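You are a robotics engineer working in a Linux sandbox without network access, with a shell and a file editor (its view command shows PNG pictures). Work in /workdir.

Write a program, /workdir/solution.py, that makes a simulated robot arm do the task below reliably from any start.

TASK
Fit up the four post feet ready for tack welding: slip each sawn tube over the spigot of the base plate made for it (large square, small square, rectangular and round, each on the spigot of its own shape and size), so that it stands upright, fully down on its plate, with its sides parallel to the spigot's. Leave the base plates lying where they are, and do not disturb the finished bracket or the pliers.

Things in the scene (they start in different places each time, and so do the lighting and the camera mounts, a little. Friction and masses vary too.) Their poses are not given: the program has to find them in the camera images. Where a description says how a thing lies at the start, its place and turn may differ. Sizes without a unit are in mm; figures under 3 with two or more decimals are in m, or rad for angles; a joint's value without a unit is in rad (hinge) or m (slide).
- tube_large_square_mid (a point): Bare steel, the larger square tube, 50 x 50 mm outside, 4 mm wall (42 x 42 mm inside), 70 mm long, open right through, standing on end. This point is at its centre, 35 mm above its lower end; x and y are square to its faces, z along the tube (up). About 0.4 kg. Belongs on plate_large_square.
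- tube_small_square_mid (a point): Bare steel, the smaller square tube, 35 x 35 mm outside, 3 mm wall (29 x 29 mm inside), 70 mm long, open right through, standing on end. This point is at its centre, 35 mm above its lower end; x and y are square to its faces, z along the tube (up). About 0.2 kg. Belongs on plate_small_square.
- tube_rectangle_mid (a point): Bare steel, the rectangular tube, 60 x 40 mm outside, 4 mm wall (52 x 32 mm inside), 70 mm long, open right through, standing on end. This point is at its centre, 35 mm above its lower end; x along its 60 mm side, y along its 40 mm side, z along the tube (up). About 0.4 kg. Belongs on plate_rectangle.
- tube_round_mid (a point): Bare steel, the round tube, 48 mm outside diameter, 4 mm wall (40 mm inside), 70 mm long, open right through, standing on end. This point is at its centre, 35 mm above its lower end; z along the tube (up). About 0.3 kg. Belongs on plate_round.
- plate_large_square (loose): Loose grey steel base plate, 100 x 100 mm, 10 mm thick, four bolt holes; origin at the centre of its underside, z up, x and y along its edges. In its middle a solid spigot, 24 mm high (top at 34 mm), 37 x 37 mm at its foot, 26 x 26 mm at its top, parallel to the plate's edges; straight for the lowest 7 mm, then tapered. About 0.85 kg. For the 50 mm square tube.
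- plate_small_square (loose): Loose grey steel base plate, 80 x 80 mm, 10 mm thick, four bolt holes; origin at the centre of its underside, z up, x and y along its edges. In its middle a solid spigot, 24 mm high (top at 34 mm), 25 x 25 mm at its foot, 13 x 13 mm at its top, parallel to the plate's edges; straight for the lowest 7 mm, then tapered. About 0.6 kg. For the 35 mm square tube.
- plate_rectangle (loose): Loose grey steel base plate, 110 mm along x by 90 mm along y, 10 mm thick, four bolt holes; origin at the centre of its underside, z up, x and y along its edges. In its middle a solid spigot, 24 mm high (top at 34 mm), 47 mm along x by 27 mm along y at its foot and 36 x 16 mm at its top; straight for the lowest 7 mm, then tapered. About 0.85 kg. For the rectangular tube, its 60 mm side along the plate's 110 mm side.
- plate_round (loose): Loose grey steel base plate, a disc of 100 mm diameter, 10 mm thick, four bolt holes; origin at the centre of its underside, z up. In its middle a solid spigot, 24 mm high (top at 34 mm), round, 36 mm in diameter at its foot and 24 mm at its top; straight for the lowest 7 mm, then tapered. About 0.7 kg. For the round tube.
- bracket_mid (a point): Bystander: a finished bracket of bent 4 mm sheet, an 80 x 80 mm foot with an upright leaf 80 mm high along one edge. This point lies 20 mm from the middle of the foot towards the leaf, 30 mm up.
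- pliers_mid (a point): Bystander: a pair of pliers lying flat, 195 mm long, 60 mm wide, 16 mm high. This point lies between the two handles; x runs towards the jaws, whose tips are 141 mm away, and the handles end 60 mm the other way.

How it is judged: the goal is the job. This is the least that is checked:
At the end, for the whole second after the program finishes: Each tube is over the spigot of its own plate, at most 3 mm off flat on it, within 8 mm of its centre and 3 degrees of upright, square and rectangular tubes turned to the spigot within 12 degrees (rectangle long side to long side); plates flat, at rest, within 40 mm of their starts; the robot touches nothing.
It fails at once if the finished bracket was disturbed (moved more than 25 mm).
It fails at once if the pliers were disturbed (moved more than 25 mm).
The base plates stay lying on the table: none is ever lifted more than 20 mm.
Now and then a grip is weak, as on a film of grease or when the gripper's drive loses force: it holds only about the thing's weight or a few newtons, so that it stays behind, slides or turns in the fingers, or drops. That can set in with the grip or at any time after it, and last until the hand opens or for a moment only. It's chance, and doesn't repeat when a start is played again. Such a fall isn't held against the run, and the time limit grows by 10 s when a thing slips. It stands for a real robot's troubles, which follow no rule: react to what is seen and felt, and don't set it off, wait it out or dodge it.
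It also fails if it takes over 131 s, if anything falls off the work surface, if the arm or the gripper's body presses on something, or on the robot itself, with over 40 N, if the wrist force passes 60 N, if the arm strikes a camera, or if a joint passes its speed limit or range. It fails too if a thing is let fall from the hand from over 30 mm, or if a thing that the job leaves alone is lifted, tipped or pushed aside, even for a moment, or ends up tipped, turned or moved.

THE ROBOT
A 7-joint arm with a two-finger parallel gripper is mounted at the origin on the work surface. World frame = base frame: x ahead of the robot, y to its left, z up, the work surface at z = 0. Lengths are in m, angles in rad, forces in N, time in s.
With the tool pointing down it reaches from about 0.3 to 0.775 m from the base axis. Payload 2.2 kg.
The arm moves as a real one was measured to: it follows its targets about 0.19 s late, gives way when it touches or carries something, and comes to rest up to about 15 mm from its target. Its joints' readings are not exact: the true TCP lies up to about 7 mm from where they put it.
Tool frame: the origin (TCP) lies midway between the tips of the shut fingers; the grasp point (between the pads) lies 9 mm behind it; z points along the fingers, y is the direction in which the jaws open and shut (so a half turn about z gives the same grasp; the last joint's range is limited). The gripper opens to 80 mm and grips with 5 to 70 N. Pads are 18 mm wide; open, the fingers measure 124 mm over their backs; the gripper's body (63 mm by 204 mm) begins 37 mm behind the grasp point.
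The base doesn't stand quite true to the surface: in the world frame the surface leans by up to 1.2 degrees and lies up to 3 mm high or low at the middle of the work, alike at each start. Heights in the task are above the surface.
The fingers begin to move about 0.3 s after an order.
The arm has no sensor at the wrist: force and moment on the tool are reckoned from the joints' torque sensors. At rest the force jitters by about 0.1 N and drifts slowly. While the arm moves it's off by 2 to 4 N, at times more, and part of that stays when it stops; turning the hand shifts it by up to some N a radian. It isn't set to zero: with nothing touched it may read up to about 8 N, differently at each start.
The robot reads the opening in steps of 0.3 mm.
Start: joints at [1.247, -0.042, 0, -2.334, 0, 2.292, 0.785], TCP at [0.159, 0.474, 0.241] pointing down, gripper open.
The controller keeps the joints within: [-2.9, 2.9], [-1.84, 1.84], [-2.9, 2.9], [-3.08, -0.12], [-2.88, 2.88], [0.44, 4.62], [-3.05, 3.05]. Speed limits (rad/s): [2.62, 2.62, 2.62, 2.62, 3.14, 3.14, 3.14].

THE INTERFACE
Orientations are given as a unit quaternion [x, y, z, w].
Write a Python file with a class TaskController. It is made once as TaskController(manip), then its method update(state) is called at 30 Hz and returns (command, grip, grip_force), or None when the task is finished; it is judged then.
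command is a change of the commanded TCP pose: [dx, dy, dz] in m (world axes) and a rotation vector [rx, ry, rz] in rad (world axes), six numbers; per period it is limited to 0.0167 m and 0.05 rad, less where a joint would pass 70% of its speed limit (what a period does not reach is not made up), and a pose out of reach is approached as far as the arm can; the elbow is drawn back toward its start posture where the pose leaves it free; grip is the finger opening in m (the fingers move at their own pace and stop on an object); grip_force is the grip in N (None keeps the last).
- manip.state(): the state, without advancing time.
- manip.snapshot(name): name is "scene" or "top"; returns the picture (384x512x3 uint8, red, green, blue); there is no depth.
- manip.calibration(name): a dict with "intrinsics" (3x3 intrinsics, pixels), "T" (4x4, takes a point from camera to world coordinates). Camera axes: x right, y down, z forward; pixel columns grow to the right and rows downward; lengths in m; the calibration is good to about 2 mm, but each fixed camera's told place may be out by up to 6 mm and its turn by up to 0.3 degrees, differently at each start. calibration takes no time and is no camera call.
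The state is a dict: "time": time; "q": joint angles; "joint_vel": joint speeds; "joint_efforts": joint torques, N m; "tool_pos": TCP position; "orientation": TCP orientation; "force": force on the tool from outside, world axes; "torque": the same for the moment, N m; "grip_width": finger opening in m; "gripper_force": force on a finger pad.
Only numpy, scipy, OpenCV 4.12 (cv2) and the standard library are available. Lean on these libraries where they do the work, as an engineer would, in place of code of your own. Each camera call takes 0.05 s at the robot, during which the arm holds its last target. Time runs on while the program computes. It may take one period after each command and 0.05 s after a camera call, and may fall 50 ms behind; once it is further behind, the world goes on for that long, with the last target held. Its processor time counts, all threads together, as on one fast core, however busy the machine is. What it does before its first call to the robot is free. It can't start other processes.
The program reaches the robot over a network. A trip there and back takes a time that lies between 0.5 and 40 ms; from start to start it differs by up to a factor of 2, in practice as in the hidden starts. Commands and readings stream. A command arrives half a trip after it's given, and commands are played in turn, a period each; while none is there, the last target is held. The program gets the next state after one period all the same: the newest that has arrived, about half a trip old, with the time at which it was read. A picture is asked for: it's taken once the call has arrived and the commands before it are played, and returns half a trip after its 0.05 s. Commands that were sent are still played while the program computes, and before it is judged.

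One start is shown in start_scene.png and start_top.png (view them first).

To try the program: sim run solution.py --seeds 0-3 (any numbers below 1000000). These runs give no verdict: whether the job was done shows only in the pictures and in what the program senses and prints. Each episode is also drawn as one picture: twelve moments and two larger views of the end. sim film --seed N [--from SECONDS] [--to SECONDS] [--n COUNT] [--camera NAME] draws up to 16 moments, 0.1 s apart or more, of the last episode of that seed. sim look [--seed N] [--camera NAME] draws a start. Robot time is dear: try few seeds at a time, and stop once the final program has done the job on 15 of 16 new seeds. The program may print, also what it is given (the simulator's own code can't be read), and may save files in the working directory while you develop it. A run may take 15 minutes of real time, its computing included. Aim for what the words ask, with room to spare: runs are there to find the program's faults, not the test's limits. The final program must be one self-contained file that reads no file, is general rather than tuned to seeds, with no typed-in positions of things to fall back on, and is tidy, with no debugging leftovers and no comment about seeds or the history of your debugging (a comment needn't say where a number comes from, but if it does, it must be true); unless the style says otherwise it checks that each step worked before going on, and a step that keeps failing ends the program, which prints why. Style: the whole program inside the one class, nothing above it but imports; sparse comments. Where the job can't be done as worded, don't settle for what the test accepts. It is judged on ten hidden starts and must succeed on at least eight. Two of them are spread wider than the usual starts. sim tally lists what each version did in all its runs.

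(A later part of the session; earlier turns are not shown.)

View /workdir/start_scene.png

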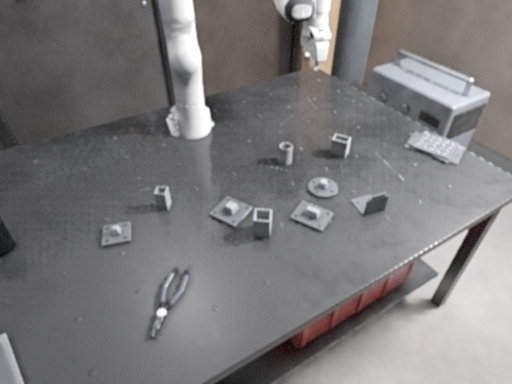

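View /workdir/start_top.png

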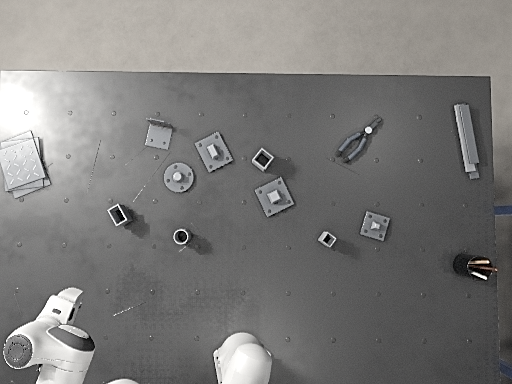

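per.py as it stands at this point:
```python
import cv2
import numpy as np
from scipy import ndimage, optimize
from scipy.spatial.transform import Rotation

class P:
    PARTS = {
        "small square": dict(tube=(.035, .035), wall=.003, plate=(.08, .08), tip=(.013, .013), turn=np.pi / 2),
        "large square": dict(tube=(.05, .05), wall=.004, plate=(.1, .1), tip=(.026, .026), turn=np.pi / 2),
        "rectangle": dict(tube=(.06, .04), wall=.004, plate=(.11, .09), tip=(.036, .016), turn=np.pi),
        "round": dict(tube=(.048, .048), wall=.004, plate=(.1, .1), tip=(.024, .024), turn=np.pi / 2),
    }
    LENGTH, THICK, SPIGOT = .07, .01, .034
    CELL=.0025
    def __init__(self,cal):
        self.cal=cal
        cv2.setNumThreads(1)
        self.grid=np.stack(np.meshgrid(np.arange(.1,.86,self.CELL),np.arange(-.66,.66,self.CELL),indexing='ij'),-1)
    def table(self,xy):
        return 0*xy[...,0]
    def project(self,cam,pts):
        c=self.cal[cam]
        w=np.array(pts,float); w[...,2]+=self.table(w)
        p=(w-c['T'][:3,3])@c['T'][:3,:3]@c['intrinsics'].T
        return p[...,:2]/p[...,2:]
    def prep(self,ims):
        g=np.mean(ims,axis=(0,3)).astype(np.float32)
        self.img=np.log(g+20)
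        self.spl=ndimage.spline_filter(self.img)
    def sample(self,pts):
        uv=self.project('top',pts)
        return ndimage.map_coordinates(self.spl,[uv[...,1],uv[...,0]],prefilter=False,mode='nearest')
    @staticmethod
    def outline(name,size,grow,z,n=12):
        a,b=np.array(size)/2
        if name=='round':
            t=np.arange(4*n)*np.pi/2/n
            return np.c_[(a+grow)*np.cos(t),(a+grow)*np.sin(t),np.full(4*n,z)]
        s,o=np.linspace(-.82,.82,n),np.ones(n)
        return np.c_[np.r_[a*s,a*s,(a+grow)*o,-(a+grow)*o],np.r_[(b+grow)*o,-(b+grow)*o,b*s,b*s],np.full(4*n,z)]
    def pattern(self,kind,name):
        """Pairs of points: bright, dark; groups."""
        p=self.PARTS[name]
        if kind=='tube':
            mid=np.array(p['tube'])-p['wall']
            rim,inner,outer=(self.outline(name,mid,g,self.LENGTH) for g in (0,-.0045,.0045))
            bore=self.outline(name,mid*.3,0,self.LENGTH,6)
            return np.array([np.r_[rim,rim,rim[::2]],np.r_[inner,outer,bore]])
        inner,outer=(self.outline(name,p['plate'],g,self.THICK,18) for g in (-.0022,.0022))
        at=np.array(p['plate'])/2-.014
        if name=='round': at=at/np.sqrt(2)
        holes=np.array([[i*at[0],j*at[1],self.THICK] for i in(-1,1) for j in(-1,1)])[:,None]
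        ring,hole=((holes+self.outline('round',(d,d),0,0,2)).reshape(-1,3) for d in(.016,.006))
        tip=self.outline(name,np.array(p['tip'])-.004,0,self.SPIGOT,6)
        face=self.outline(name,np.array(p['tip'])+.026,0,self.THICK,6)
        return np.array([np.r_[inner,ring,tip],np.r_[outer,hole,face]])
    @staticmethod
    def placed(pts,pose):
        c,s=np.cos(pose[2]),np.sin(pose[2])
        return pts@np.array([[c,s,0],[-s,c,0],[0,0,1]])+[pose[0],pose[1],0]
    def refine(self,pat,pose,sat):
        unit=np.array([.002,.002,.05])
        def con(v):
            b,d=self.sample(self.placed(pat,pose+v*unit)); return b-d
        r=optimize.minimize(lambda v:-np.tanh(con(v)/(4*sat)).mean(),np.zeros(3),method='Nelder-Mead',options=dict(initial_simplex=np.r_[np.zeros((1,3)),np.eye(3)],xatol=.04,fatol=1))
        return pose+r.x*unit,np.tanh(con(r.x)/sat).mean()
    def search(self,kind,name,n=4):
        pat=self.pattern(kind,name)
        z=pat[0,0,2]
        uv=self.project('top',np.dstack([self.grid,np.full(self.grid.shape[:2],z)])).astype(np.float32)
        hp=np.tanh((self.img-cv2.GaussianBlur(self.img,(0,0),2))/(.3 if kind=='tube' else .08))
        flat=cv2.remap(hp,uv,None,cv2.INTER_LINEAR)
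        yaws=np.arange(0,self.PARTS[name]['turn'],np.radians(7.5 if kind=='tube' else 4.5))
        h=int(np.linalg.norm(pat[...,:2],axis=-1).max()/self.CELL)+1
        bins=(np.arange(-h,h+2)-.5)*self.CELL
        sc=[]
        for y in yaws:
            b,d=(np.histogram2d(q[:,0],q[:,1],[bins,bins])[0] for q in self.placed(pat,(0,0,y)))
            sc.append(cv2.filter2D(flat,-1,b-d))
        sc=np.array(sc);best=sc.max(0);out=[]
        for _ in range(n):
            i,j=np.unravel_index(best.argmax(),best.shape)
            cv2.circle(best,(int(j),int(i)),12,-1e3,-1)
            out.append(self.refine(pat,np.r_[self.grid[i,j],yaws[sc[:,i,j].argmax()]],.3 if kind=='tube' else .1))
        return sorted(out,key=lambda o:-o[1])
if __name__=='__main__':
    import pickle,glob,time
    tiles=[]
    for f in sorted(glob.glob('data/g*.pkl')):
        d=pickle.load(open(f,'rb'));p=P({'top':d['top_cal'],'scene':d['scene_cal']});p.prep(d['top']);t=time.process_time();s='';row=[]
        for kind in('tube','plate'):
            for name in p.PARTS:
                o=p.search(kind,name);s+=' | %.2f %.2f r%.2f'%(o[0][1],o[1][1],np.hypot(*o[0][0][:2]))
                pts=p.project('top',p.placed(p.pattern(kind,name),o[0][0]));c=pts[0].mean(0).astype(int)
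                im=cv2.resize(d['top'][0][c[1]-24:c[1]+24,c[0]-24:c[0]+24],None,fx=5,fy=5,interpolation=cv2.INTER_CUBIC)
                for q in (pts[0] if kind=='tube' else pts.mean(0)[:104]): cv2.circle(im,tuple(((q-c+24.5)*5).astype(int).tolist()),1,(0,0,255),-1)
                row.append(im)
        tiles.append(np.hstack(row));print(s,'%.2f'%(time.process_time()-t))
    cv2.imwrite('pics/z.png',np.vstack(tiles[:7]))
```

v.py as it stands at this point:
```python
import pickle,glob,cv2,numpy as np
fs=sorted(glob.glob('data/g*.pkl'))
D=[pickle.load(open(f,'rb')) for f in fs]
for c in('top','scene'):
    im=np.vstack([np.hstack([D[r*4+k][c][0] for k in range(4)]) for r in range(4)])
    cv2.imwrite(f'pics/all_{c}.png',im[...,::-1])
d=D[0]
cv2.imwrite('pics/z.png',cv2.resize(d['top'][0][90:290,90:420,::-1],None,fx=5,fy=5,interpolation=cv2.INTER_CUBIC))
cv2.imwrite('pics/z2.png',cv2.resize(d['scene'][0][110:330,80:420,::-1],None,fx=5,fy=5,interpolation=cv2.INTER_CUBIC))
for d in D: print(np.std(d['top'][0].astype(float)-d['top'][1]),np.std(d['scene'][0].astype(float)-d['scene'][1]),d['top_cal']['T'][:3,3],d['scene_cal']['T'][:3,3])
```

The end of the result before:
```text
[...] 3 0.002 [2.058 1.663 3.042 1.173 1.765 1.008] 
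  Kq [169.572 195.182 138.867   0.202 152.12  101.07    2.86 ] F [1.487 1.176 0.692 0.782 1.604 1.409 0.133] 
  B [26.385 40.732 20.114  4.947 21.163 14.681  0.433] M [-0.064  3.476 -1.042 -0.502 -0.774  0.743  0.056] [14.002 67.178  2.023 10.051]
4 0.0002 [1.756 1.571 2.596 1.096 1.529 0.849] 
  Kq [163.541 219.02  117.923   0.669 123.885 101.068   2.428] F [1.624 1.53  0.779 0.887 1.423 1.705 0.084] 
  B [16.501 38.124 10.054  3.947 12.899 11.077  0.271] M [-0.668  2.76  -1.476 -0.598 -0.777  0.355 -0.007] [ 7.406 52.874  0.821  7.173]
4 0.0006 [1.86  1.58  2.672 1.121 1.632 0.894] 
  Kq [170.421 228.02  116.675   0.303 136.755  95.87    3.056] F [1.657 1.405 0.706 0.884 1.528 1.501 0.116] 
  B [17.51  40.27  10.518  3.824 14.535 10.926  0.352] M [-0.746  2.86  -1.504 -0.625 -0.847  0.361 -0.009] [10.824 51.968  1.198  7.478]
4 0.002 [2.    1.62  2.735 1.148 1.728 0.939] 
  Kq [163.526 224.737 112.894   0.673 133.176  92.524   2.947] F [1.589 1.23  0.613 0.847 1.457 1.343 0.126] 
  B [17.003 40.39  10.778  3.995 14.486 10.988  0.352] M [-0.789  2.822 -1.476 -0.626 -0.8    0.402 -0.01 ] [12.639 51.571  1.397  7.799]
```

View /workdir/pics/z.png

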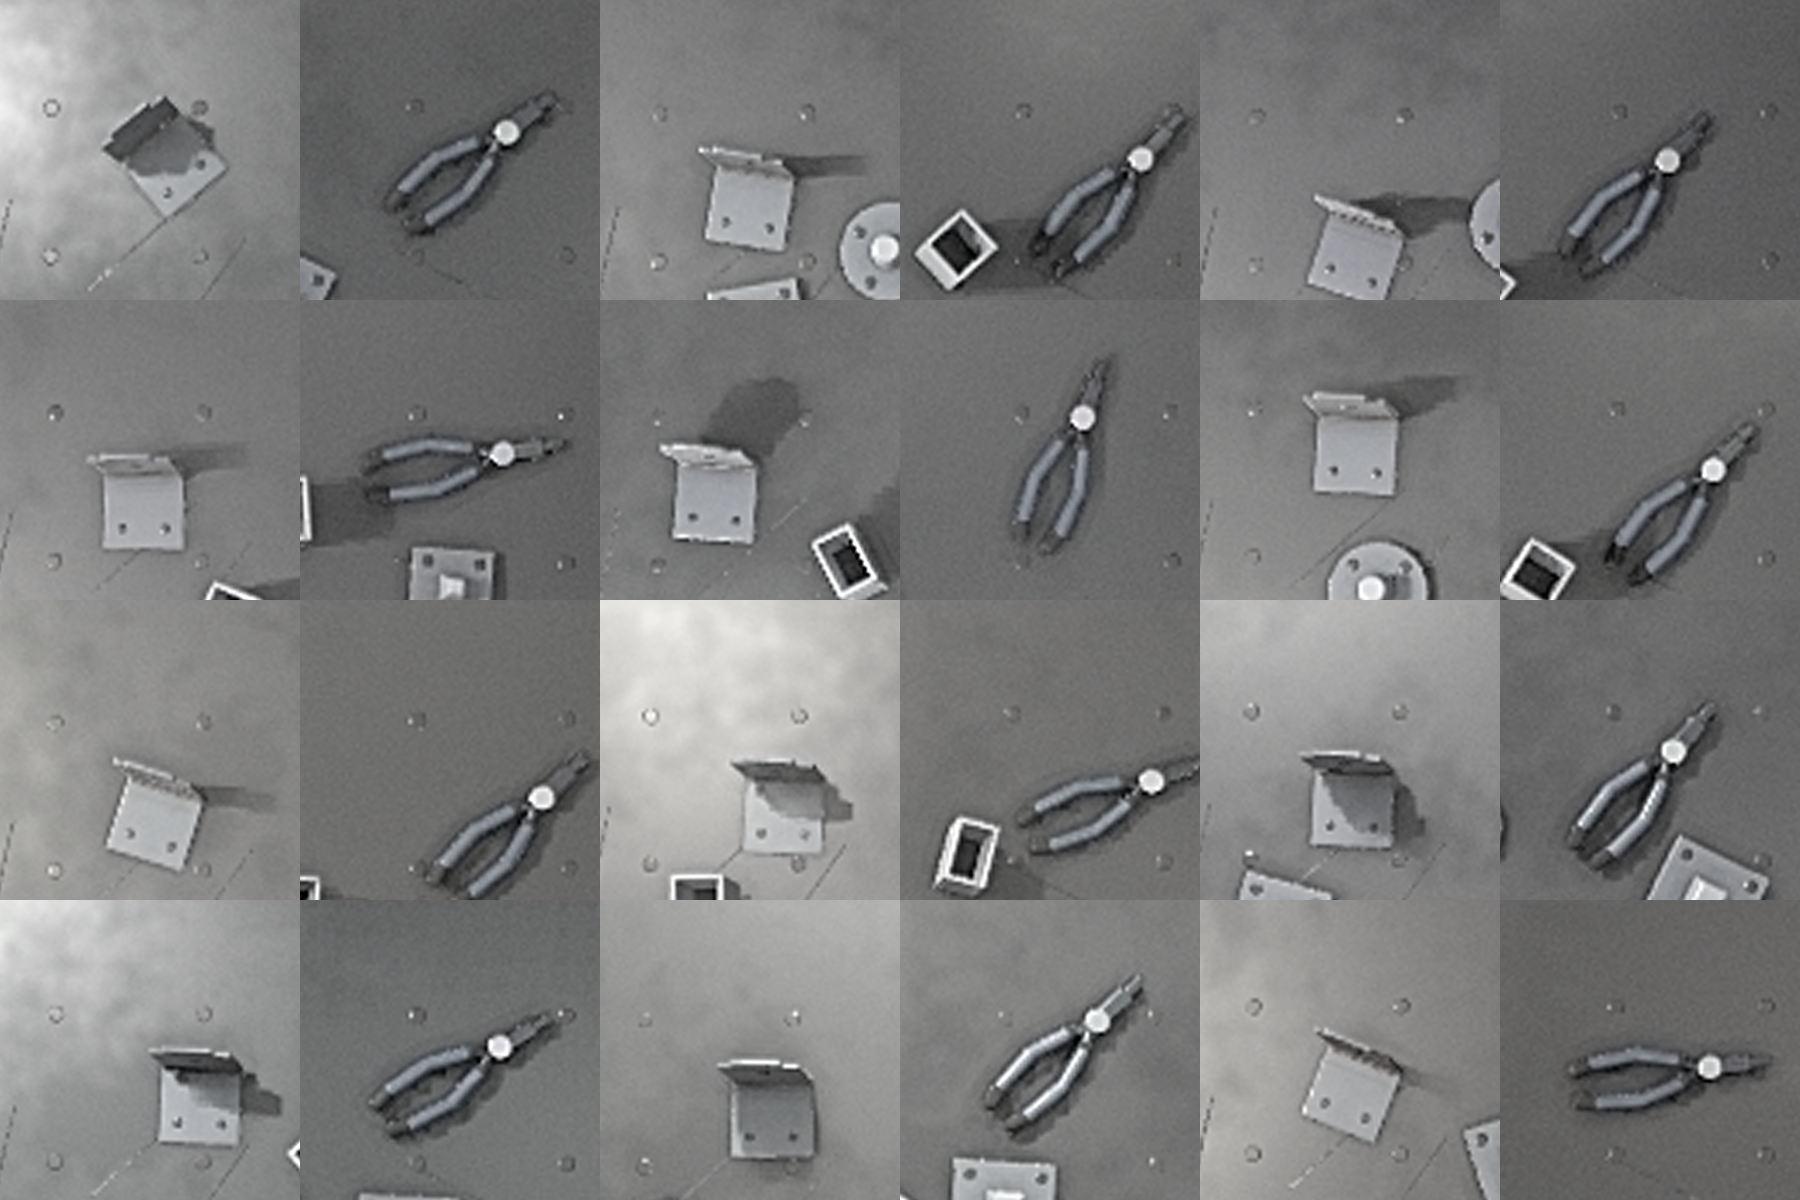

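```bash
cd /workdir; cat > solution.py <<'E'
from collections import Counter, deque
from itertools import product
from types import SimpleNamespace

import cv2
import numpy as np
from scipy import ndimage, optimize
from scipy.spatial import cKDTree
from scipy.spatial.transform import Rotation


class TaskController:
    """Slips four tubes over their spigots: look, move one tube, look again.

    Everything is reckoned in the frame of the work surface. A thing's pose is
    (x, y, yaw) as the top camera sees it; a hand pose is (x, y, z, yaw, pitch).
    Each tube that is put down and seen again shows the camera-to-hand offset.
    """

    PARTS = {
        "small square": SimpleNamespace(tube=(.035, .035), wall=.003, plate=(.08, .08),
                                        tip=(.013, .013), symmetry=np.pi / 2),
        "large square": SimpleNamespace(tube=(.05, .05), wall=.004, plate=(.1, .1),
                                        tip=(.026, .026), symmetry=np.pi / 2),
        "rectangular": SimpleNamespace(tube=(.06, .04), wall=.004, plate=(.11, .09),
                                       tip=(.036, .016), symmetry=np.pi),
        "round": SimpleNamespace(tube=(.048, .048), wall=.004, plate=(.1, .1),
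                                 tip=(.024, .024), symmetry=np.pi / 2),
    }
    LENGTH, PLATE_TOP, SPIGOT_TOP = .07, .01, .034
    # Lean and height of the surface at the robot's base, triangulated with both cameras.
    SURFACE_LEAN = Rotation.from_rotvec([-.0086, .0153, 0])
    SURFACE_ORIGIN = np.array([0, 0, .005])

    RATE, LAG = 30, 7                      # Hz; periods from a command to its reading
    LOOKOUT = np.array([.3, 0, .28, 0, 0])
    HOVER, GRIP_HEIGHT, PAD = .11, .043, .009
    OPEN, GRIP_FORCE, TOUCH_FORCE = .08, 60, 8
    CELL = .0025
    MAX_TRIES = 6

    class GiveUp(Exception):
        pass

    def __init__(self, manip):
        cv2.setNumThreads(1)
        self.manip = manip
        self.camera = manip.calibration("top")
        self.grid = np.stack(np.meshgrid(np.arange(.1, .92, self.CELL),
                                         np.arange(-.68, .68, self.CELL), indexing="ij"), -1)
        self.image = self.spline = None
        self.tubes, self.plates, self.bystanders = {}, {}, []
        self.equations, self.hand_eye = [], np.zeros(6)
        self.target = self.sent = self.history = None
        self.trim, self.tracking = np.zeros(6), np.ones(6)
        self.opening = self.OPEN
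        self.forces = deque(maxlen=3)
        self.steps = self.job()

    def update(self, state):
        self.state = state
        to_surface = self.SURFACE_LEAN.inv()
        self.position = to_surface.apply(state["tool_pos"] - self.SURFACE_ORIGIN)
        self.rotation = to_surface * Rotation.from_quat(state["orientation"])
        self.forces.append(np.r_[state["force"], state["torque"]])
        if self.target is None:
            self.target = self.hand_pose()
            self.sent = self.position, self.rotation
            self.history = deque([self.target] * self.LAG, maxlen=self.LAG)
        try:
            next(self.steps)
        except StopIteration:
            return None
        except self.GiveUp as reason:
            self.say(f"giving up: {reason}")
            return None
        return self.command(), self.opening, self.GRIP_FORCE

    def say(self, text):
        print(f"{self.state['time']:5.1f} s  {text}")

    # ---- The job ----

    def job(self):
        yield from self.survey()
        tries = Counter()
        while todo := [name for name in self.PARTS if self.tubes[name].status != "seated"]:
            plans = (self.plan(name) for name in todo if tries[name] < self.MAX_TRIES)
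            plan = min(filter(None, plans), key=lambda p: p.cost + .2 * tries[p.name], default=None)
            if plan is None:
                raise self.GiveUp("no try or no clear grip left for " + ", ".join(
                    f"the {n} tube ({self.tubes[n].status}, {tries[n]} tries)" for n in todo))
            tries[plan.name] += 1
            before = self.tubes[plan.name]
            hand_poses = yield from self.transfer(plan)
            yield from self.inspect()
            after = self.tubes[plan.name]
            self.say(f"{plan.aim} the {plan.name} tube: now {after.status}")
            if hand_poses and before.status == "standing" and after.status in ("standing", "seated"):
                self.learn_offset(before.pose, after.pose, *hand_poses)
        self.say("all four tubes are seated")

    def transfer(self, plan):
        """Moves a tube; returns the hand's poses at both ends if all went as planned."""
        if not (yield from self.pick(plan)):
            yield from self.release(plan.opening)
            return None
        picked = self.hand_pose()
        goal = self.to_hand(plan.place)
        miss = picked - self.to_hand(plan.grip)
        goal[:2] += (miss[:2] @ self.axes(picked[3])[0]) * self.axes(goal[3])[0]
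        goal[2] += miss[2]
        level = goal[2] - self.PLATE_TOP * (plan.aim == "fit")

        sound = yield from self.carry(plan, goal, level)
        if sound and plan.aim == "fit":
            sound = yield from self.insert(plan, goal)
            if not sound and self.holding(plan):
                self.say("the tube will not go down; setting it aside for a new grip")
                aside = np.r_[self.free_spots(plan.name, plan.place[:2])[0], level, goal[3:]]
                yield from self.carry(plan, self.to_hand(aside), level + .02)
                yield from self.set_down(plan, level)
        else:
            yield from self.set_down(plan, level)
        yield from self.wait(.2)
        sound = sound and self.firm(plan)
        placed = self.hand_pose()
        if not self.holding(plan):
            self.say("the tube slipped out of the fingers")
        yield from self.release(plan.opening)
        return (picked, placed) if sound else None

    def pick(self, plan):
        grip = self.to_hand(plan.grip)
        self.opening = plan.opening
        hover = max(self.HOVER, grip[2] + .065)
        for _ in range(3):
            yield from self.move(self.at_height(grip, hover))
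            yield from self.settle(.003)
            free = self.wrench()
            touched = yield from self.descend(grip[2], .07)
            if not touched or self.position[2] < grip[2] + .01:
                break
            self.say("a finger touched down beside the grip; shifting")
            load = self.wrench() - free
            at_wrist = load[3:] + np.cross(self.rotation.apply([0, 0, .19]), load[:3])
            along, across = self.axes(grip[3])
            grip[:2] += .01 * np.sign(at_wrist[:2] @ along) * across
            yield from self.rise(hover)
        else:
            return False
        for _ in range(3):
            self.opening = 0
            yield from self.wait(1.4, lambda: self.state["gripper_force"] > .8 * self.GRIP_FORCE)
            yield from self.wait(.2)
            if self.firm(plan):
                return True
            self.say(f"poor grip: {1000 * self.state['grip_width']:.0f} mm, "
                     f"{self.state['gripper_force']:.0f} N")
            if not self.holding(plan):
                break
            yield from self.open_to(plan.width + .012)
        return False

    def carry(self, plan, goal, level):
        """Carries the tube low to above goal; level is the hand's height with it on the table."""
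        path, lift = self.route(plan, self.target[:2], goal[:2])
        things = cKDTree(self.obstacles(plan.name)[:, :2])

        def must_stop():
            clear_below = things.query(self.target[:2] - self.offset(self.target))[0] > .045
            return not self.holding(plan) or (not self.firm(plan) and clear_below)

        if not (yield from self.rise(level + lift, must_stop)):
            return False
        poses = np.linspace(self.target, self.at_height(goal, level + lift), len(path))
        poses[:, :2] = path
        if not (yield from self.follow(poses, .35, must_stop)):
            return False
        return self.holding(plan)

    def insert(self, plan, goal):
        above = goal[2] + self.SPIGOT_TOP - self.PLATE_TOP + .012
        for shift in ((0, 0), (.007, 0), (-.007, 0)):
            aim = self.at_height(goal, above)
            aim[:2] += shift @ self.axes(goal[3])
            yield from self.move(aim, .15)
            yield from self.settle(.0015)
            yield from self.descend(goal[2] - .014, .035, give_way_below=goal[2] + .016)
            if not self.holding(plan):
                return False
            if self.position[2] < goal[2] + .012:
                return True
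            above = self.position[2] + .012
            yield from self.rise(above)
        return False

    def set_down(self, plan, level):
        if self.holding(plan):
            if self.target[2] > level + .05:
                yield from self.move(self.at_height(self.target, level + .05), .2)
            yield from self.wait(.25)
            yield from self.descend(level - .022, .05, give_way_below=level + .004)

    def release(self, opening):
        yield from self.open_to(opening)
        yield from self.rise(self.HOVER + .015)

    def open_to(self, opening):
        self.opening = min(opening, self.OPEN)
        yield from self.wait(1.4, lambda: self.state["grip_width"] > self.opening - .004)

    def holding(self, plan):
        return self.state["grip_width"] > min(self.PARTS[plan.name].tube) - .01

    def firm(self, plan):
        return self.holding(plan) and self.state["gripper_force"] > .8 * self.GRIP_FORCE

    # ---- Camera-to-hand offset ----

    @staticmethod
    def offset_basis(point):
        return np.kron([1, point[0] - .5, point[1]], np.eye(2))

    def offset(self, point):
        return self.offset_basis(point) @ self.hand_eye

    def to_hand(self, pose):
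        return np.r_[pose[:2] + self.offset(pose), pose[2:]]

    def learn_offset(self, before, after, picked, placed):
        """Across the jaws the tube is centred; along them it stays as it was picked up."""
        first, (along, across) = self.axes(picked[3])[0], self.axes(placed[3])
        start = np.c_[self.offset_basis(before), picked[:2] - before[:2]]
        end = np.c_[self.offset_basis(after), placed[:2] - after[:2]]
        new = np.array([across @ end, along @ end - first @ start])
        if np.abs(new[:, 6] - new[:, :6] @ self.hand_eye).max() > .035:
            return
        self.equations.extend(new)
        rows = np.array(self.equations) / .0012
        spread = np.repeat([.02, .005, .005], 2)
        self.hand_eye = spread * optimize.least_squares(
            lambda v: np.r_[rows[:, :6] @ (spread * v) - rows[:, 6], v], np.zeros(6), loss="soft_l1").x

    # ---- Planning ----

    def plan(self, name):
        """The cheapest next move for a tube, or None if there is no room for one."""
        tube = self.tubes[name]
        if tube.status == "lost":
            return None
        if tube.status == "lying":
            options = self.righting_options(name)
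        else:
            options = self.upright_options(name)
        things = self.obstacles(name)
        wanted = .012 if self.equations else .022
        best = None
        for aim, grip, place, width, cost in options:
            if not (self.reachable(grip) and self.reachable(place)):
                continue
            cost += .1 * abs(place[3] - grip[3]) + .05 * abs(grip[3]) + .05 * abs(place[3])
            for opening in (self.OPEN, min(self.OPEN, width + .022)):
                if best and cost >= best.cost:
                    break
                rooms = [self.clearance(pose, opening, things) for pose in (grip, place)]
                total = (cost + 100 * sum(max(0, .012 - room) for room in rooms)
                         + 200 * max(0, wanted - (opening - width) / 2))
                if min(rooms) > -.004 and (best is None or total < best.cost):
                    best = SimpleNamespace(name=name, aim=aim, grip=grip, place=place,
                                           width=width, opening=opening, cost=total)
        return best

    def upright_options(self, name):
        part, tube, plate = self.PARTS[name], self.tubes[name], self.plates[name]
        step, symmetry = (np.pi / 8,) * 2 if name == "round" else (np.pi / 2, part.symmetry)
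        spot = self.free_spots(name, tube.pose[:2])[0]
        for k in range(-12, 9):
            yaw, width = tube.pose[2] + k * step, part.tube[(k + 1) % 2]
            grip = np.r_[tube.pose[:2], self.GRIP_HEIGHT, yaw, 0]
            if tube.status == "perched":
                # Jaws that close along the lean set the tube straight.
                lean = min((tube.pose[:2] - p[:2] for p in self.plates.values()), key=np.linalg.norm)
                yield ("clear", self.at_height(grip, self.GRIP_HEIGHT + .012), np.r_[spot, grip[2:]],
                       width, 30 * abs(lean @ self.axes(yaw)[0]))
            elif not self.equations:
                for turn in (-np.pi / 2, np.pi / 2):
                    yield "calibrate with", grip, np.r_[spot, grip[2], yaw + turn, 0], width, 0
            else:
                turn = self.wrap(plate[2] - tube.pose[2], symmetry)
                for extra in np.arange(-4, 5) * symmetry:
                    place = np.r_[plate[:2], grip[2] + self.PLATE_TOP, yaw + turn + extra, 0]
                    yield "fit", grip, place, width, 0

    def righting_options(self, name):
        """A fallen tube is gripped aslant and pitched a quarter turn, or first moved into the open."""
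        tube = self.tubes[name]
        width, height = tube.section
        spots = self.free_spots(name, tube.pose[:2])[:120:10]
        for yaw, pitch in product(tube.pose[2] + np.pi * np.arange(-2, 2), (.6, .35, 0)):
            tip = self.attitude([0, 0, 0, yaw, pitch]).apply([0, 0, self.PAD])
            back = .014 if pitch else 0
            pads = np.r_[tube.pose[:2] - back * self.axes(yaw)[0], max(height - .02, .022)]
            grip = np.r_[pads + tip, yaw, pitch]
            for spot in spots:
                outward, way = np.arctan2(spot[1], spot[0]), np.linalg.norm(spot - pads[:2])
                if pitch:
                    z = self.LENGTH / 2 + back - self.PAD * np.sin(pitch)
                    yield "stand up", grip, np.r_[spot, z, outward, pitch - np.pi / 2], width, way - pitch
                else:
                    yield "clear", grip, np.r_[spot, grip[2], outward, 0], width, way + 2

    def reachable(self, pose):
        wrist = pose[:2] - .22 * np.sin(pose[4]) * self.axes(pose[3])[0]
        twist = pose[3] - np.arctan2(wrist[1], wrist[0])
        return .3 < np.linalg.norm(wrist) < .79 and -1.9 < twist < 3.3

    def clearance(self, pose, opening, things):
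        """Signed distance from the gripper's body and fingers to the nearest thing."""
        local = (things - pose[:3]) @ self.attitude(pose).as_matrix()
        local[:, 1] = np.abs(local[:, 1])
        centres = np.array([[0, 0, -.146], [0, opening / 2 + .011, -.035], [0, opening / 2 + .007, -.012]])
        halves = np.array([[.032, .102, .1], [.011, .011, .011], [.01, .007, .012]])
        return (np.abs(local[:, None] - centres) - halves).max(-1).min()

    def obstacles(self, without):
        """Points that fill everything on the table but the named tube."""
        blocks = list(self.bystanders)
        for name, part in self.PARTS.items():
            tube = self.tubes[name]
            blocks.append(self.block(self.plates[name], part.plate, self.PLATE_TOP))
            blocks.append(self.block(self.plates[name], np.add(part.tip, .006), self.SPIGOT_TOP))
            if name == without or tube.status == "lost":
                continue
            if tube.status == "lying":
                blocks.append(self.block(tube.pose, (self.LENGTH, tube.section[0]), tube.section[1] + .01))
            else:
                foot = {"standing": 0, "seated": self.PLATE_TOP, "perched": .02}[tube.status]
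                blocks.append(self.block(tube.pose, part.tube, foot + self.LENGTH))
        return np.vstack(blocks)

    def block(self, pose, size, height):
        xs, ys = (np.linspace(-s / 2, s / 2, int(s / .015) + 2) for s in size)
        return self.posed(np.array(list(product(xs, ys, np.arange(height, 0, -.02)))), pose)

    def free_spots(self, name, near):
        """Places on the bare table for a tube, the nearest first."""
        spots = self.grid[::10, ::10].reshape(-1, 2)
        radius = np.linalg.norm(spots, axis=1)
        spots = spots[(radius > .42) & (radius < .7) & (np.abs(spots[:, 1]) < 1.2 * spots[:, 0])]
        room = cKDTree(self.obstacles(name)[:, :2]).query(spots)[0]
        return spots[np.argsort(np.linalg.norm(spots - near, axis=1) + 30 * np.maximum(0, .08 - room))]

    def route(self, plan, start, end):
        """A curve that avoids what it can, and the lift needed to clear the rest."""
        things = self.obstacles(plan.name)
        s = np.linspace(0, 1, 40)[:, None]
        side = np.array([start[1] - end[1], end[0] - start[0]])
        paths = np.array([start + s * (end - start) + side * (a * np.sin(np.pi * s) + b * np.sin(2 * np.pi * s))
                          for a, b in product(np.linspace(-.5, .5, 15), np.linspace(-.15, .15, 5))])
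        seen = paths - self.offset(start)
        size = np.hypot(*self.PARTS[plan.name].tube) / 2
        blocked = cKDTree(things[things[:, 2] > .036, :2]).query(seen)[0].min(1) < size + .025
        over_things = (cKDTree(things[:, :2]).query(seen)[0] < size + .01).mean(1)
        length = np.linalg.norm(np.diff(paths, axis=1), axis=2).sum(1)
        radius = np.linalg.norm(paths, axis=2)
        astray = np.maximum(.35 - radius, radius - .73).max(1).clip(0)
        best = np.argmin(length * (1 + over_things) + .4 * blocked + 50 * astray)
        return paths[best], .105 if blocked[best] or plan.aim in ("stand up", "clear") else .05

    # ---- Motion ----

    def command(self):
        """The step to the target, trimmed by the integral of the arm's tracking error."""
        due = self.history[0]
        self.history.append(self.target)
        error = np.r_[np.clip(due[:3] - self.position, -.005, .005),
                      np.clip((self.attitude(due) * self.rotation.inv()).as_rotvec(), -.02, .02)]
        speed = np.abs(self.history[0] - due) * self.RATE
        sweep = np.hypot(*speed[:2]) / .12 + speed[4] / .3
        haste = sweep + np.array([0, 0, speed[2] / .04, 0, 0, speed[3] / .2])
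        self.trim += .1 * self.tracking * error / (1 + haste ** 2)
        position = self.target[:3] + self.trim[:3]
        rotation = Rotation.from_rotvec(self.trim[3:]) * self.attitude(self.target)
        step = [position - self.sent[0], (rotation * self.sent[1].inv()).as_rotvec()]
        self.sent = position, rotation
        return self.SURFACE_LEAN.apply(step).ravel()

    def follow(self, poses, speed, stop=None):
        """Runs smoothly through the poses; brakes and returns False once stop() holds."""
        legs = np.diff(poses, axis=0)
        spans = np.maximum(np.linalg.norm(legs[:, :3], axis=1) / speed, np.linalg.norm(legs[:, 3:], axis=1) / 1.3)
        marks = np.r_[0, np.cumsum(spans + 1e-9)]
        ramp = max(.15, speed / .9)
        done, pace, stopped = 0, 0, False
        while done < marks[-1]:
            stopped = stopped or bool(stop and stop())
            pace += (-1 if stopped else 1) / (ramp * self.RATE)
            pace = min(pace, 1, np.sqrt(2 * (marks[-1] - done) / ramp))
            if pace <= 0:
                break
            done += pace / self.RATE
            self.target = np.array([np.interp(done, marks, column) for column in poses.T])
            yield
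        return not stopped

    def move(self, pose, speed=.43, stop=None):
        self.tracking[:] = 1
        return (yield from self.follow(np.array([self.target, pose]), speed, stop))

    def rise(self, height, stop=None):
        return (yield from self.move(self.at_height(self.target, max(height, self.target[2])), .12, stop))

    def descend(self, height, speed, give_way_below=-np.inf):
        """Goes down to height or until something is touched, and says which."""
        free = self.wrench()[2]

        def touching():
            if self.position[2] < give_way_below:
                self.tracking[:] = 0
            return self.wrench()[2] - free > self.TOUCH_FORCE

        self.tracking[2] = 0
        line = np.array([self.target, self.at_height(self.target, height)])
        arrived = yield from self.follow(line, speed, touching)
        touched = not arrived or (yield from self.wait(.3, touching))
        if touched:
            self.tracking[:] = 0
            eased = self.at_height(self.target, self.position[2] - .002)
            yield from self.follow(np.array([self.target, eased]), .15)
        return touched

    def settle(self, tolerance):
        calm = 0
        for _ in range(int(1.5 * self.RATE)):
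            error = (self.position - self.target[:3]) * [1, 1, .5]
            calm = calm + 1 if np.linalg.norm(error) < tolerance else 0
            if calm > 3:
                return
            yield

    def wait(self, seconds, until=None):
        for _ in range(round(seconds * self.RATE)):
            if until and until():
                return True
            yield
        return False

    def wrench(self):
        return np.mean(self.forces, axis=0)

    def hand_pose(self):
        _, jaws, fingers = self.rotation.as_matrix().T
        yaw = np.arctan2(jaws[0], -jaws[1])
        return np.r_[self.position, yaw, np.arctan2(fingers[:2] @ self.axes(yaw)[0], -fingers[2])]

    # ---- Seeing ----

    def survey(self):
        for _ in range(3):
            yield from self.photograph()
            missing = self.find_everything()
            if not missing:
                return
        raise self.GiveUp("cannot find " + ", ".join(missing))

    def find_everything(self):
        area = np.ones(self.grid.shape[:2], bool)
        missing = []
        for name, part in self.PARTS.items():
            self.plates[name], score = self.search(self.plate_pattern(name), part.symmetry, area)
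            area &= ~self.around(self.plates[name], .06)
            if score < .65:
                missing.append(f"the {name} plate")
        for name, part in reversed(self.PARTS.items()):
            pose, score = self.search(self.rim_pattern(name), part.symmetry, area)
            self.tubes[name] = SimpleNamespace(pose=pose, status="standing")
            area &= ~self.around(pose, .045)
            if score < .65:
                missing.append(f"the {name} tube")
        bracket, _ = self.search(self.bracket_pattern(), 2 * np.pi, area)
        pliers, _ = self.search(self.pliers_pattern(), 2 * np.pi, area)
        self.bystanders = [self.block(bracket, (.08, .08), .08), self.block(pliers, (.21, .06), .016)]
        return missing

    def inspect(self):
        """Looks again at every plate and tube, and searches where the picture has changed."""
        previous = self.image
        yield from self.photograph()
        change = np.abs(cv2.GaussianBlur(self.image - previous, (0, 0), 1)) > .12
        changed = cv2.blur(self.flatten(change.astype(np.float32), .05), (17, 17)) > .15
        for name in self.PARTS:
            pattern = self.plate_pattern(name)
            pose, score = self.refine(pattern, self.plates[name])
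            if score < .65:
                pose, score = self.search(pattern, self.PARTS[name].symmetry, self.around(pose, .05))
            if score > .5:
                self.plates[name] = self.refine(self.plate_pattern(name, spigot=False), pose)[0]
        found = {name: self.find_seated(name) or self.find_unmoved(name, changed) for name in self.PARTS}
        for name in reversed(self.PARTS):
            if found[name] is None:
                area = changed | self.around(self.tubes[name].pose, .03)
                for other in filter(None, found.values()):
                    area &= ~self.around(other.pose, .035)
                found[name] = self.find_moved(name, area)
        self.tubes = found

    def find_seated(self, name):
        plate = self.plates[name]
        pose, score = self.refine(self.rim_pattern(name, self.PLATE_TOP), plate)
        parallel = name == "round" or abs(pose[2] - plate[2]) < np.radians(11)
        if score > .6 and parallel and np.linalg.norm(pose[:2] - plate[:2]) < .005:
            return SimpleNamespace(pose=pose, status="seated")
        return None

    def find_unmoved(self, name, changed):
        tube = self.tubes[name]
        if tube.status == "standing":
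            pose, score = self.refine(self.rim_pattern(name), tube.pose)
            if score > .82:
                return SimpleNamespace(pose=pose, status="standing")
        if tube.status != "lost" and not changed[self.around(tube.pose, .015)].any():
            return tube
        return None

    def find_moved(self, name, area):
        part = self.PARTS[name]
        pose, best = self.search(self.rim_pattern(name), part.symmetry, area)
        on_plate = any(np.all(np.abs(self.axes(plate[2]) @ (pose[:2] - plate[:2]))
                              < np.add(self.PARTS[other].plate, max(part.tube) + .02) / 2)
                       for other, plate in self.plates.items())
        tube = SimpleNamespace(pose=pose, status="perched" if on_plate else "standing")
        for section in {part.tube, part.tube[::-1]}:
            pose, score = self.search(self.flank_pattern(name, section), np.pi, area)
            if score > best:
                tube, best = SimpleNamespace(pose=pose, status="lying", section=section), score
        if best < .5:
            tube.status = "lost"
        return tube

    def photograph(self):
        yield from self.move(self.LOOKOUT)
        yield from self.wait(.15)
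        grey = np.mean([self.manip.snapshot("top") for _ in range(2)], axis=(0, 3))
        self.image = np.log(grey + 20).astype(np.float32)
        self.spline = ndimage.spline_filter(self.image)

    def project(self, points):
        world = points @ self.SURFACE_LEAN.as_matrix().T + self.SURFACE_ORIGIN
        mount = self.camera["T"]
        rays = (world - mount[:3, 3]) @ mount[:3, :3] @ self.camera["intrinsics"].T
        return rays[..., :2] / rays[..., 2:]

    def flatten(self, image, height):
        pixels = self.project(np.dstack([self.grid, np.full(self.grid.shape[:2], height)]))
        return cv2.remap(image, pixels.astype(np.float32), None, cv2.INTER_LINEAR)

    def around(self, pose, radius):
        return np.hypot(self.grid[..., 0] - pose[0], self.grid[..., 1] - pose[1]) < radius

    def search(self, pattern, symmetry, area):
        """The pattern's best pose within area, and its score."""
        detail = np.tanh((self.image - cv2.GaussianBlur(self.image, (0, 0), 2)) / pattern.contrast)
        half = int(np.linalg.norm(pattern.pairs[..., :2], axis=-1).max() / self.CELL) + 1
        window = tuple(slice(max(0, i.min() - half), i.max() + half + 1) for i in np.nonzero(area))
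        flat = self.flatten(detail, pattern.pairs[0, 0, 2])[window]
        bins = (np.arange(-half, half + 2) - .5) * self.CELL
        yaws = np.arange(0, symmetry, np.radians(6))
        scores = []
        for yaw in yaws:
            bright, dark = (np.histogram2d(p[:, 0], p[:, 1], [bins, bins])[0]
                            for p in self.posed(pattern.pairs, (0, 0, yaw)))
            scores.append(cv2.filter2D(flat, -1, bright - dark))
        scores = np.array(scores)
        peaks = np.where(area[window], scores.max(0), -1e4)
        fits = []
        while len(fits) < 4 and peaks.max() > -1e4:
            i, j = np.unravel_index(peaks.argmax(), peaks.shape)
            cv2.circle(peaks, (int(j), int(i)), 6, -1e4, -1)
            fits.append(self.refine(pattern, np.r_[self.grid[window][i, j], yaws[scores[:, i, j].argmax()]]))
        return max(fits, key=lambda fit: fit[1])

    def refine(self, pattern, pose):
        """The best pose close by, and a score that is 1 when every pair shows its contrast."""
        unit = np.array([.002, .002, .05])

        def contrast(step):
            pixels = self.project(self.posed(pattern.pairs, pose + step * unit))
            bright, dark = ndimage.map_coordinates(self.spline, [pixels[..., 1], pixels[..., 0]],
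                                                   prefilter=False, mode="nearest")
            return (bright - dark) / pattern.contrast

        step = optimize.minimize(lambda v: -np.tanh(contrast(v) / 4).mean(), np.zeros(3), method="Nelder-Mead",
                                 options=dict(initial_simplex=np.eye(4, 3), xatol=.04, fatol=1)).x
        return pose + step * unit, np.tanh(contrast(step)).mean()

    # ---- Patterns: pairs of points on a thing, the first brighter than the second ----

    @staticmethod
    def pattern(contrast, *pairs):
        return SimpleNamespace(contrast=contrast, pairs=np.concatenate(pairs, axis=1))

    def rim_pattern(self, name, foot=0):
        middle, z = np.subtract(self.PARTS[name].tube, self.PARTS[name].wall), foot + self.LENGTH
        rim, inner, outer = (self.outline(name, middle, z, grow) for grow in (0, -.0045, .0045))
        bore = self.outline(name, .3 * middle, z)
        return self.pattern(.3, (rim, inner), (rim, outer), (rim[::2], bore[::2]))

    def flank_pattern(self, name, section):
        size, z = (self.LENGTH, section[0]), section[1] * (.7 if name == "round" else 1)
        core, inner, outer = (self.outline("box", size, z, grow) for grow in (-.014, -.003, .003))
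        return self.pattern(.3, (inner, outer), (core, outer))

    def plate_pattern(self, name, spigot=True):
        part, z = self.PARTS[name], self.PLATE_TOP
        corner = (np.array(part.plate) / 2 - .014) / (np.sqrt(2) if name == "round" else 1)
        pairs = [[self.outline(name, part.plate, z, grow, 18) for grow in (-.0022, .0022)]]
        pairs += [self.hole(np.r_[corner * signs, z]) for signs in product((-1, 1), repeat=2)]
        if spigot:
            pairs.append((self.outline(name, np.add(part.tip, -.004), self.SPIGOT_TOP, count=6),
                          self.outline(name, np.add(part.tip, .026), z, count=6)))
        return self.pattern(.1, *pairs)

    def bracket_pattern(self):
        foot = np.array([self.outline("box", (.08, .08), .004, grow) for grow in (-.0022, .0022)])
        return self.pattern(.1, foot[:, foot[0, :, 0] < .03], *(self.hole([-.019, y, .004]) for y in (-.022, .022)))

    def pliers_pattern(self):
        pairs = [[self.outline("round", (d, d), .014, count=5) + [.035, 0, 0] for d in (.015, .029)]]
        x = np.linspace(-.08, 0, 12)
        for side, edge in product((-1, 1), (-.009, .009)):
            handle = np.c_[x, side * np.interp(x, (-.08, -.04, 0), (.02, .025, .012)), np.full(12, .014)]
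            pairs.append((handle, handle + [0, edge, 0]))
        return self.pattern(.2, *pairs)

    def hole(self, centre):
        return [self.outline("round", (d, d), 0, count=2) + centre for d in (.016, .006)]

    # ---- Geometry ----

    @staticmethod
    def outline(shape, size, z, grow=0, count=12):
        a, b = np.array(size) / 2
        if shape == "round":
            angles = np.linspace(0, 2 * np.pi, 4 * count, endpoint=False)
            x, y = (a + grow) * np.cos(angles), (a + grow) * np.sin(angles)
        else:
            along, side = np.tile(np.linspace(-.82, .82, count), 2), np.repeat([1, -1], count)
            x, y = np.r_[a * along, (a + grow) * side], np.r_[(b + grow) * side, b * along]
        return np.c_[x, y, np.full(4 * count, z)]

    def posed(self, points, pose):
        return np.concatenate([points[..., :2] @ self.axes(pose[2]) + pose[:2], points[..., 2:]], -1)

    @staticmethod
    def axes(yaw):
        return np.array([[np.cos(yaw), np.sin(yaw)], [-np.sin(yaw), np.cos(yaw)]])

    @staticmethod
    def attitude(pose):
        return Rotation.from_euler("xyz", [np.pi, -pose[4], pose[3]])

    @staticmethod
    def at_height(pose, z):
        return np.r_[pose[:2], z, pose[3:]]

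    @staticmethod
    def wrap(angle, period):
        return (angle + period / 2) % period - period / 2
E
cat > off.py <<'E'
import pickle,glob,time,cv2,numpy as np
from scipy import ndimage
from solution import TaskController as T
class M:
    def __init__(s,c): s.c=c
    def calibration(s,n): return s.c
def load(t,ims):
    t.image=np.log(np.mean(ims,axis=(0,3))+20).astype(np.float32);t.spline=ndimage.spline_filter(t.image)
if __name__=='__main__':
  out=[]
  for f in sorted(glob.glob('data/g*.pkl')):
    d=pickle.load(open(f,'rb'));t=T(M(d['top_cal']));load(t,d['top']);t0=time.time();m=t.find_everything();t1=time.time()
    c=[t.plan(n) for n in t.PARTS];t.equations=[1];P=[t.plan(n) for n in t.PARTS];im=cv2.resize(d['top'][0],None,fx=1.5,fy=1.5);L=[]
    for p in P:
        path,l=t.route(p,p.grip[:2],p.place[:2]);L.append(l);cv2.polylines(im,[(1.5*t.project(np.c_[path,np.full(40,.04)])).astype(np.int32)],False,(0,255,0) if l<.1 else (255,0,0))
    for q in t.project(np.vstack(t.bystanders)): im[int(q[1]*1.5),int(q[0]*1.5)]=(0,0,255)
    out.append(im[100:430,90:640]);print(m,'%.1f %.1f'%(t1-t0,time.time()-t1),[round(float(p.cost),1) for p in c+P],[p.opening for p in P],L)
  cv2.imwrite('pics/z.png',np.vstack([np.hstack(out[i:i+4]) for i in range(0,16,4)]))
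E
OMP_NUM_THREADS=1 python3 off.py
```

View /workdir/pics/z.png

```text
[] 5.3 0.2 [0.2, 1.6, 0.6, 1.4, 0.0, 0.0, 0.2, 0.0] [0.08, 0.08, 0.08, 0.08] [0.05, 0.05, 0.05, 0.05]
[] 5.6 0.2 [0.2, 1.6, 0.6, 1.4, 0.1, 0.1, 0.1, 0.0] [0.08, 0.08, 0.08, 0.08] [0.05, 0.05, 0.05, 0.05]
[] 5.5 0.3 [0.2, 1.6, 0.6, 1.4, 0.1, 0.1, 0.3, 0.0] [0.08, 0.08, 0.08, 0.08] [0.05, 0.05, 0.05, 0.05]
[] 5.8 0.2 [0.2, 1.9, 0.6, 1.4, 0.0, 0.1, 0.2, 0.0] [0.08, 0.08, 0.08, 0.08] [0.05, 0.05, 0.105, 0.05]
[] 5.8 0.2 [0.2, 1.6, 0.6, 1.4, 0.1, 0.1, 0.1, 0.0] [0.08, 0.08, 0.08, 0.08] [0.05, 0.05, 0.05, 0.05]
[] 4.9 0.2 [0.2, 1.6, 0.6, 1.4, 0.1, 0.1, 0.2, 0.0] [0.08, 0.08, 0.08, 0.08] [0.05, 0.05, 0.05, 0.05]
[] 4.8 0.2 [0.2, 1.6, 0.6, 1.4, 0.1, 0.1, 0.1, 0.0] [0.08, 0.08, 0.08, 0.08] [0.05, 0.05, 0.05, 0.05]
[] 5.3 0.2 [0.2, 1.9, 0.6, 1.4, 0.1, 0.1, 0.0, 0.0] [0.08, 0.08, 0.08, 0.08] [0.05, 0.05, 0.05, 0.05]
[] 5.7 0.3 [0.5, 1.7, 0.6, 1.4, 0.0, 0.1, 0.1, 0.0] [0.08, 0.08, 0.08, 0.08] [0.05, 0.105, 0.105, 0.05]
[] 5.2 0.2 [0.2, 1.6, 0.9, 1.4, 0.1, 0.1, 0.3, 0.0] [0.08, 0.08, 0.08, 0.08] [0.05, 0.05, 0.05, 0.05]
[] 5.5 0.2 [0.2, 1.6, 1.5, 1.4, 0.0, 0.1, 0.4, 0.0] [0.08, 0.08, 0.062, 0.08] [0.05, 0.05, 0.05, 0.05]
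[] 5.0 0.2 [0.2, 1.6, 0.6, 1.4, 0.1, 0.1, 0.1, 0.0] [0.08, 0.08, 0.08, 0.08] [0.05, 0.05, 0.05, 0.05]
[] 5.4 0.2 [0.2, 1.6, 0.6, 1.4, 0.1, 0.1, 0.2, 0.0] [0.08, 0.08, 0.08, 0.08] [0.05, 0.05, 0.05, 0.05]
[] 5.7 0.2 [0.2, 1.6, 0.6, 1.4, 0.1, 0.1, 0.2, 0.0] [0.08, 0.08, 0.08, 0.08] [0.05, 0.05, 0.05, 0.05]
[] 5.1 0.2 [0.2, 1.6, 0.6, 1.4, 0.1, 0.1, 0.1, 0.0] [0.08, 0.08, 0.08, 0.08] [0.05, 0.05, 0.05, 0.05]
[] 5.5 0.2 [0.2, 1.6, 0.6, 1.4, 0.1, 0.1, 0.1, 0.0] [0.08, 0.08, 0.08, 0.08] [0.05, 0.05, 0.05, 0.05]
```

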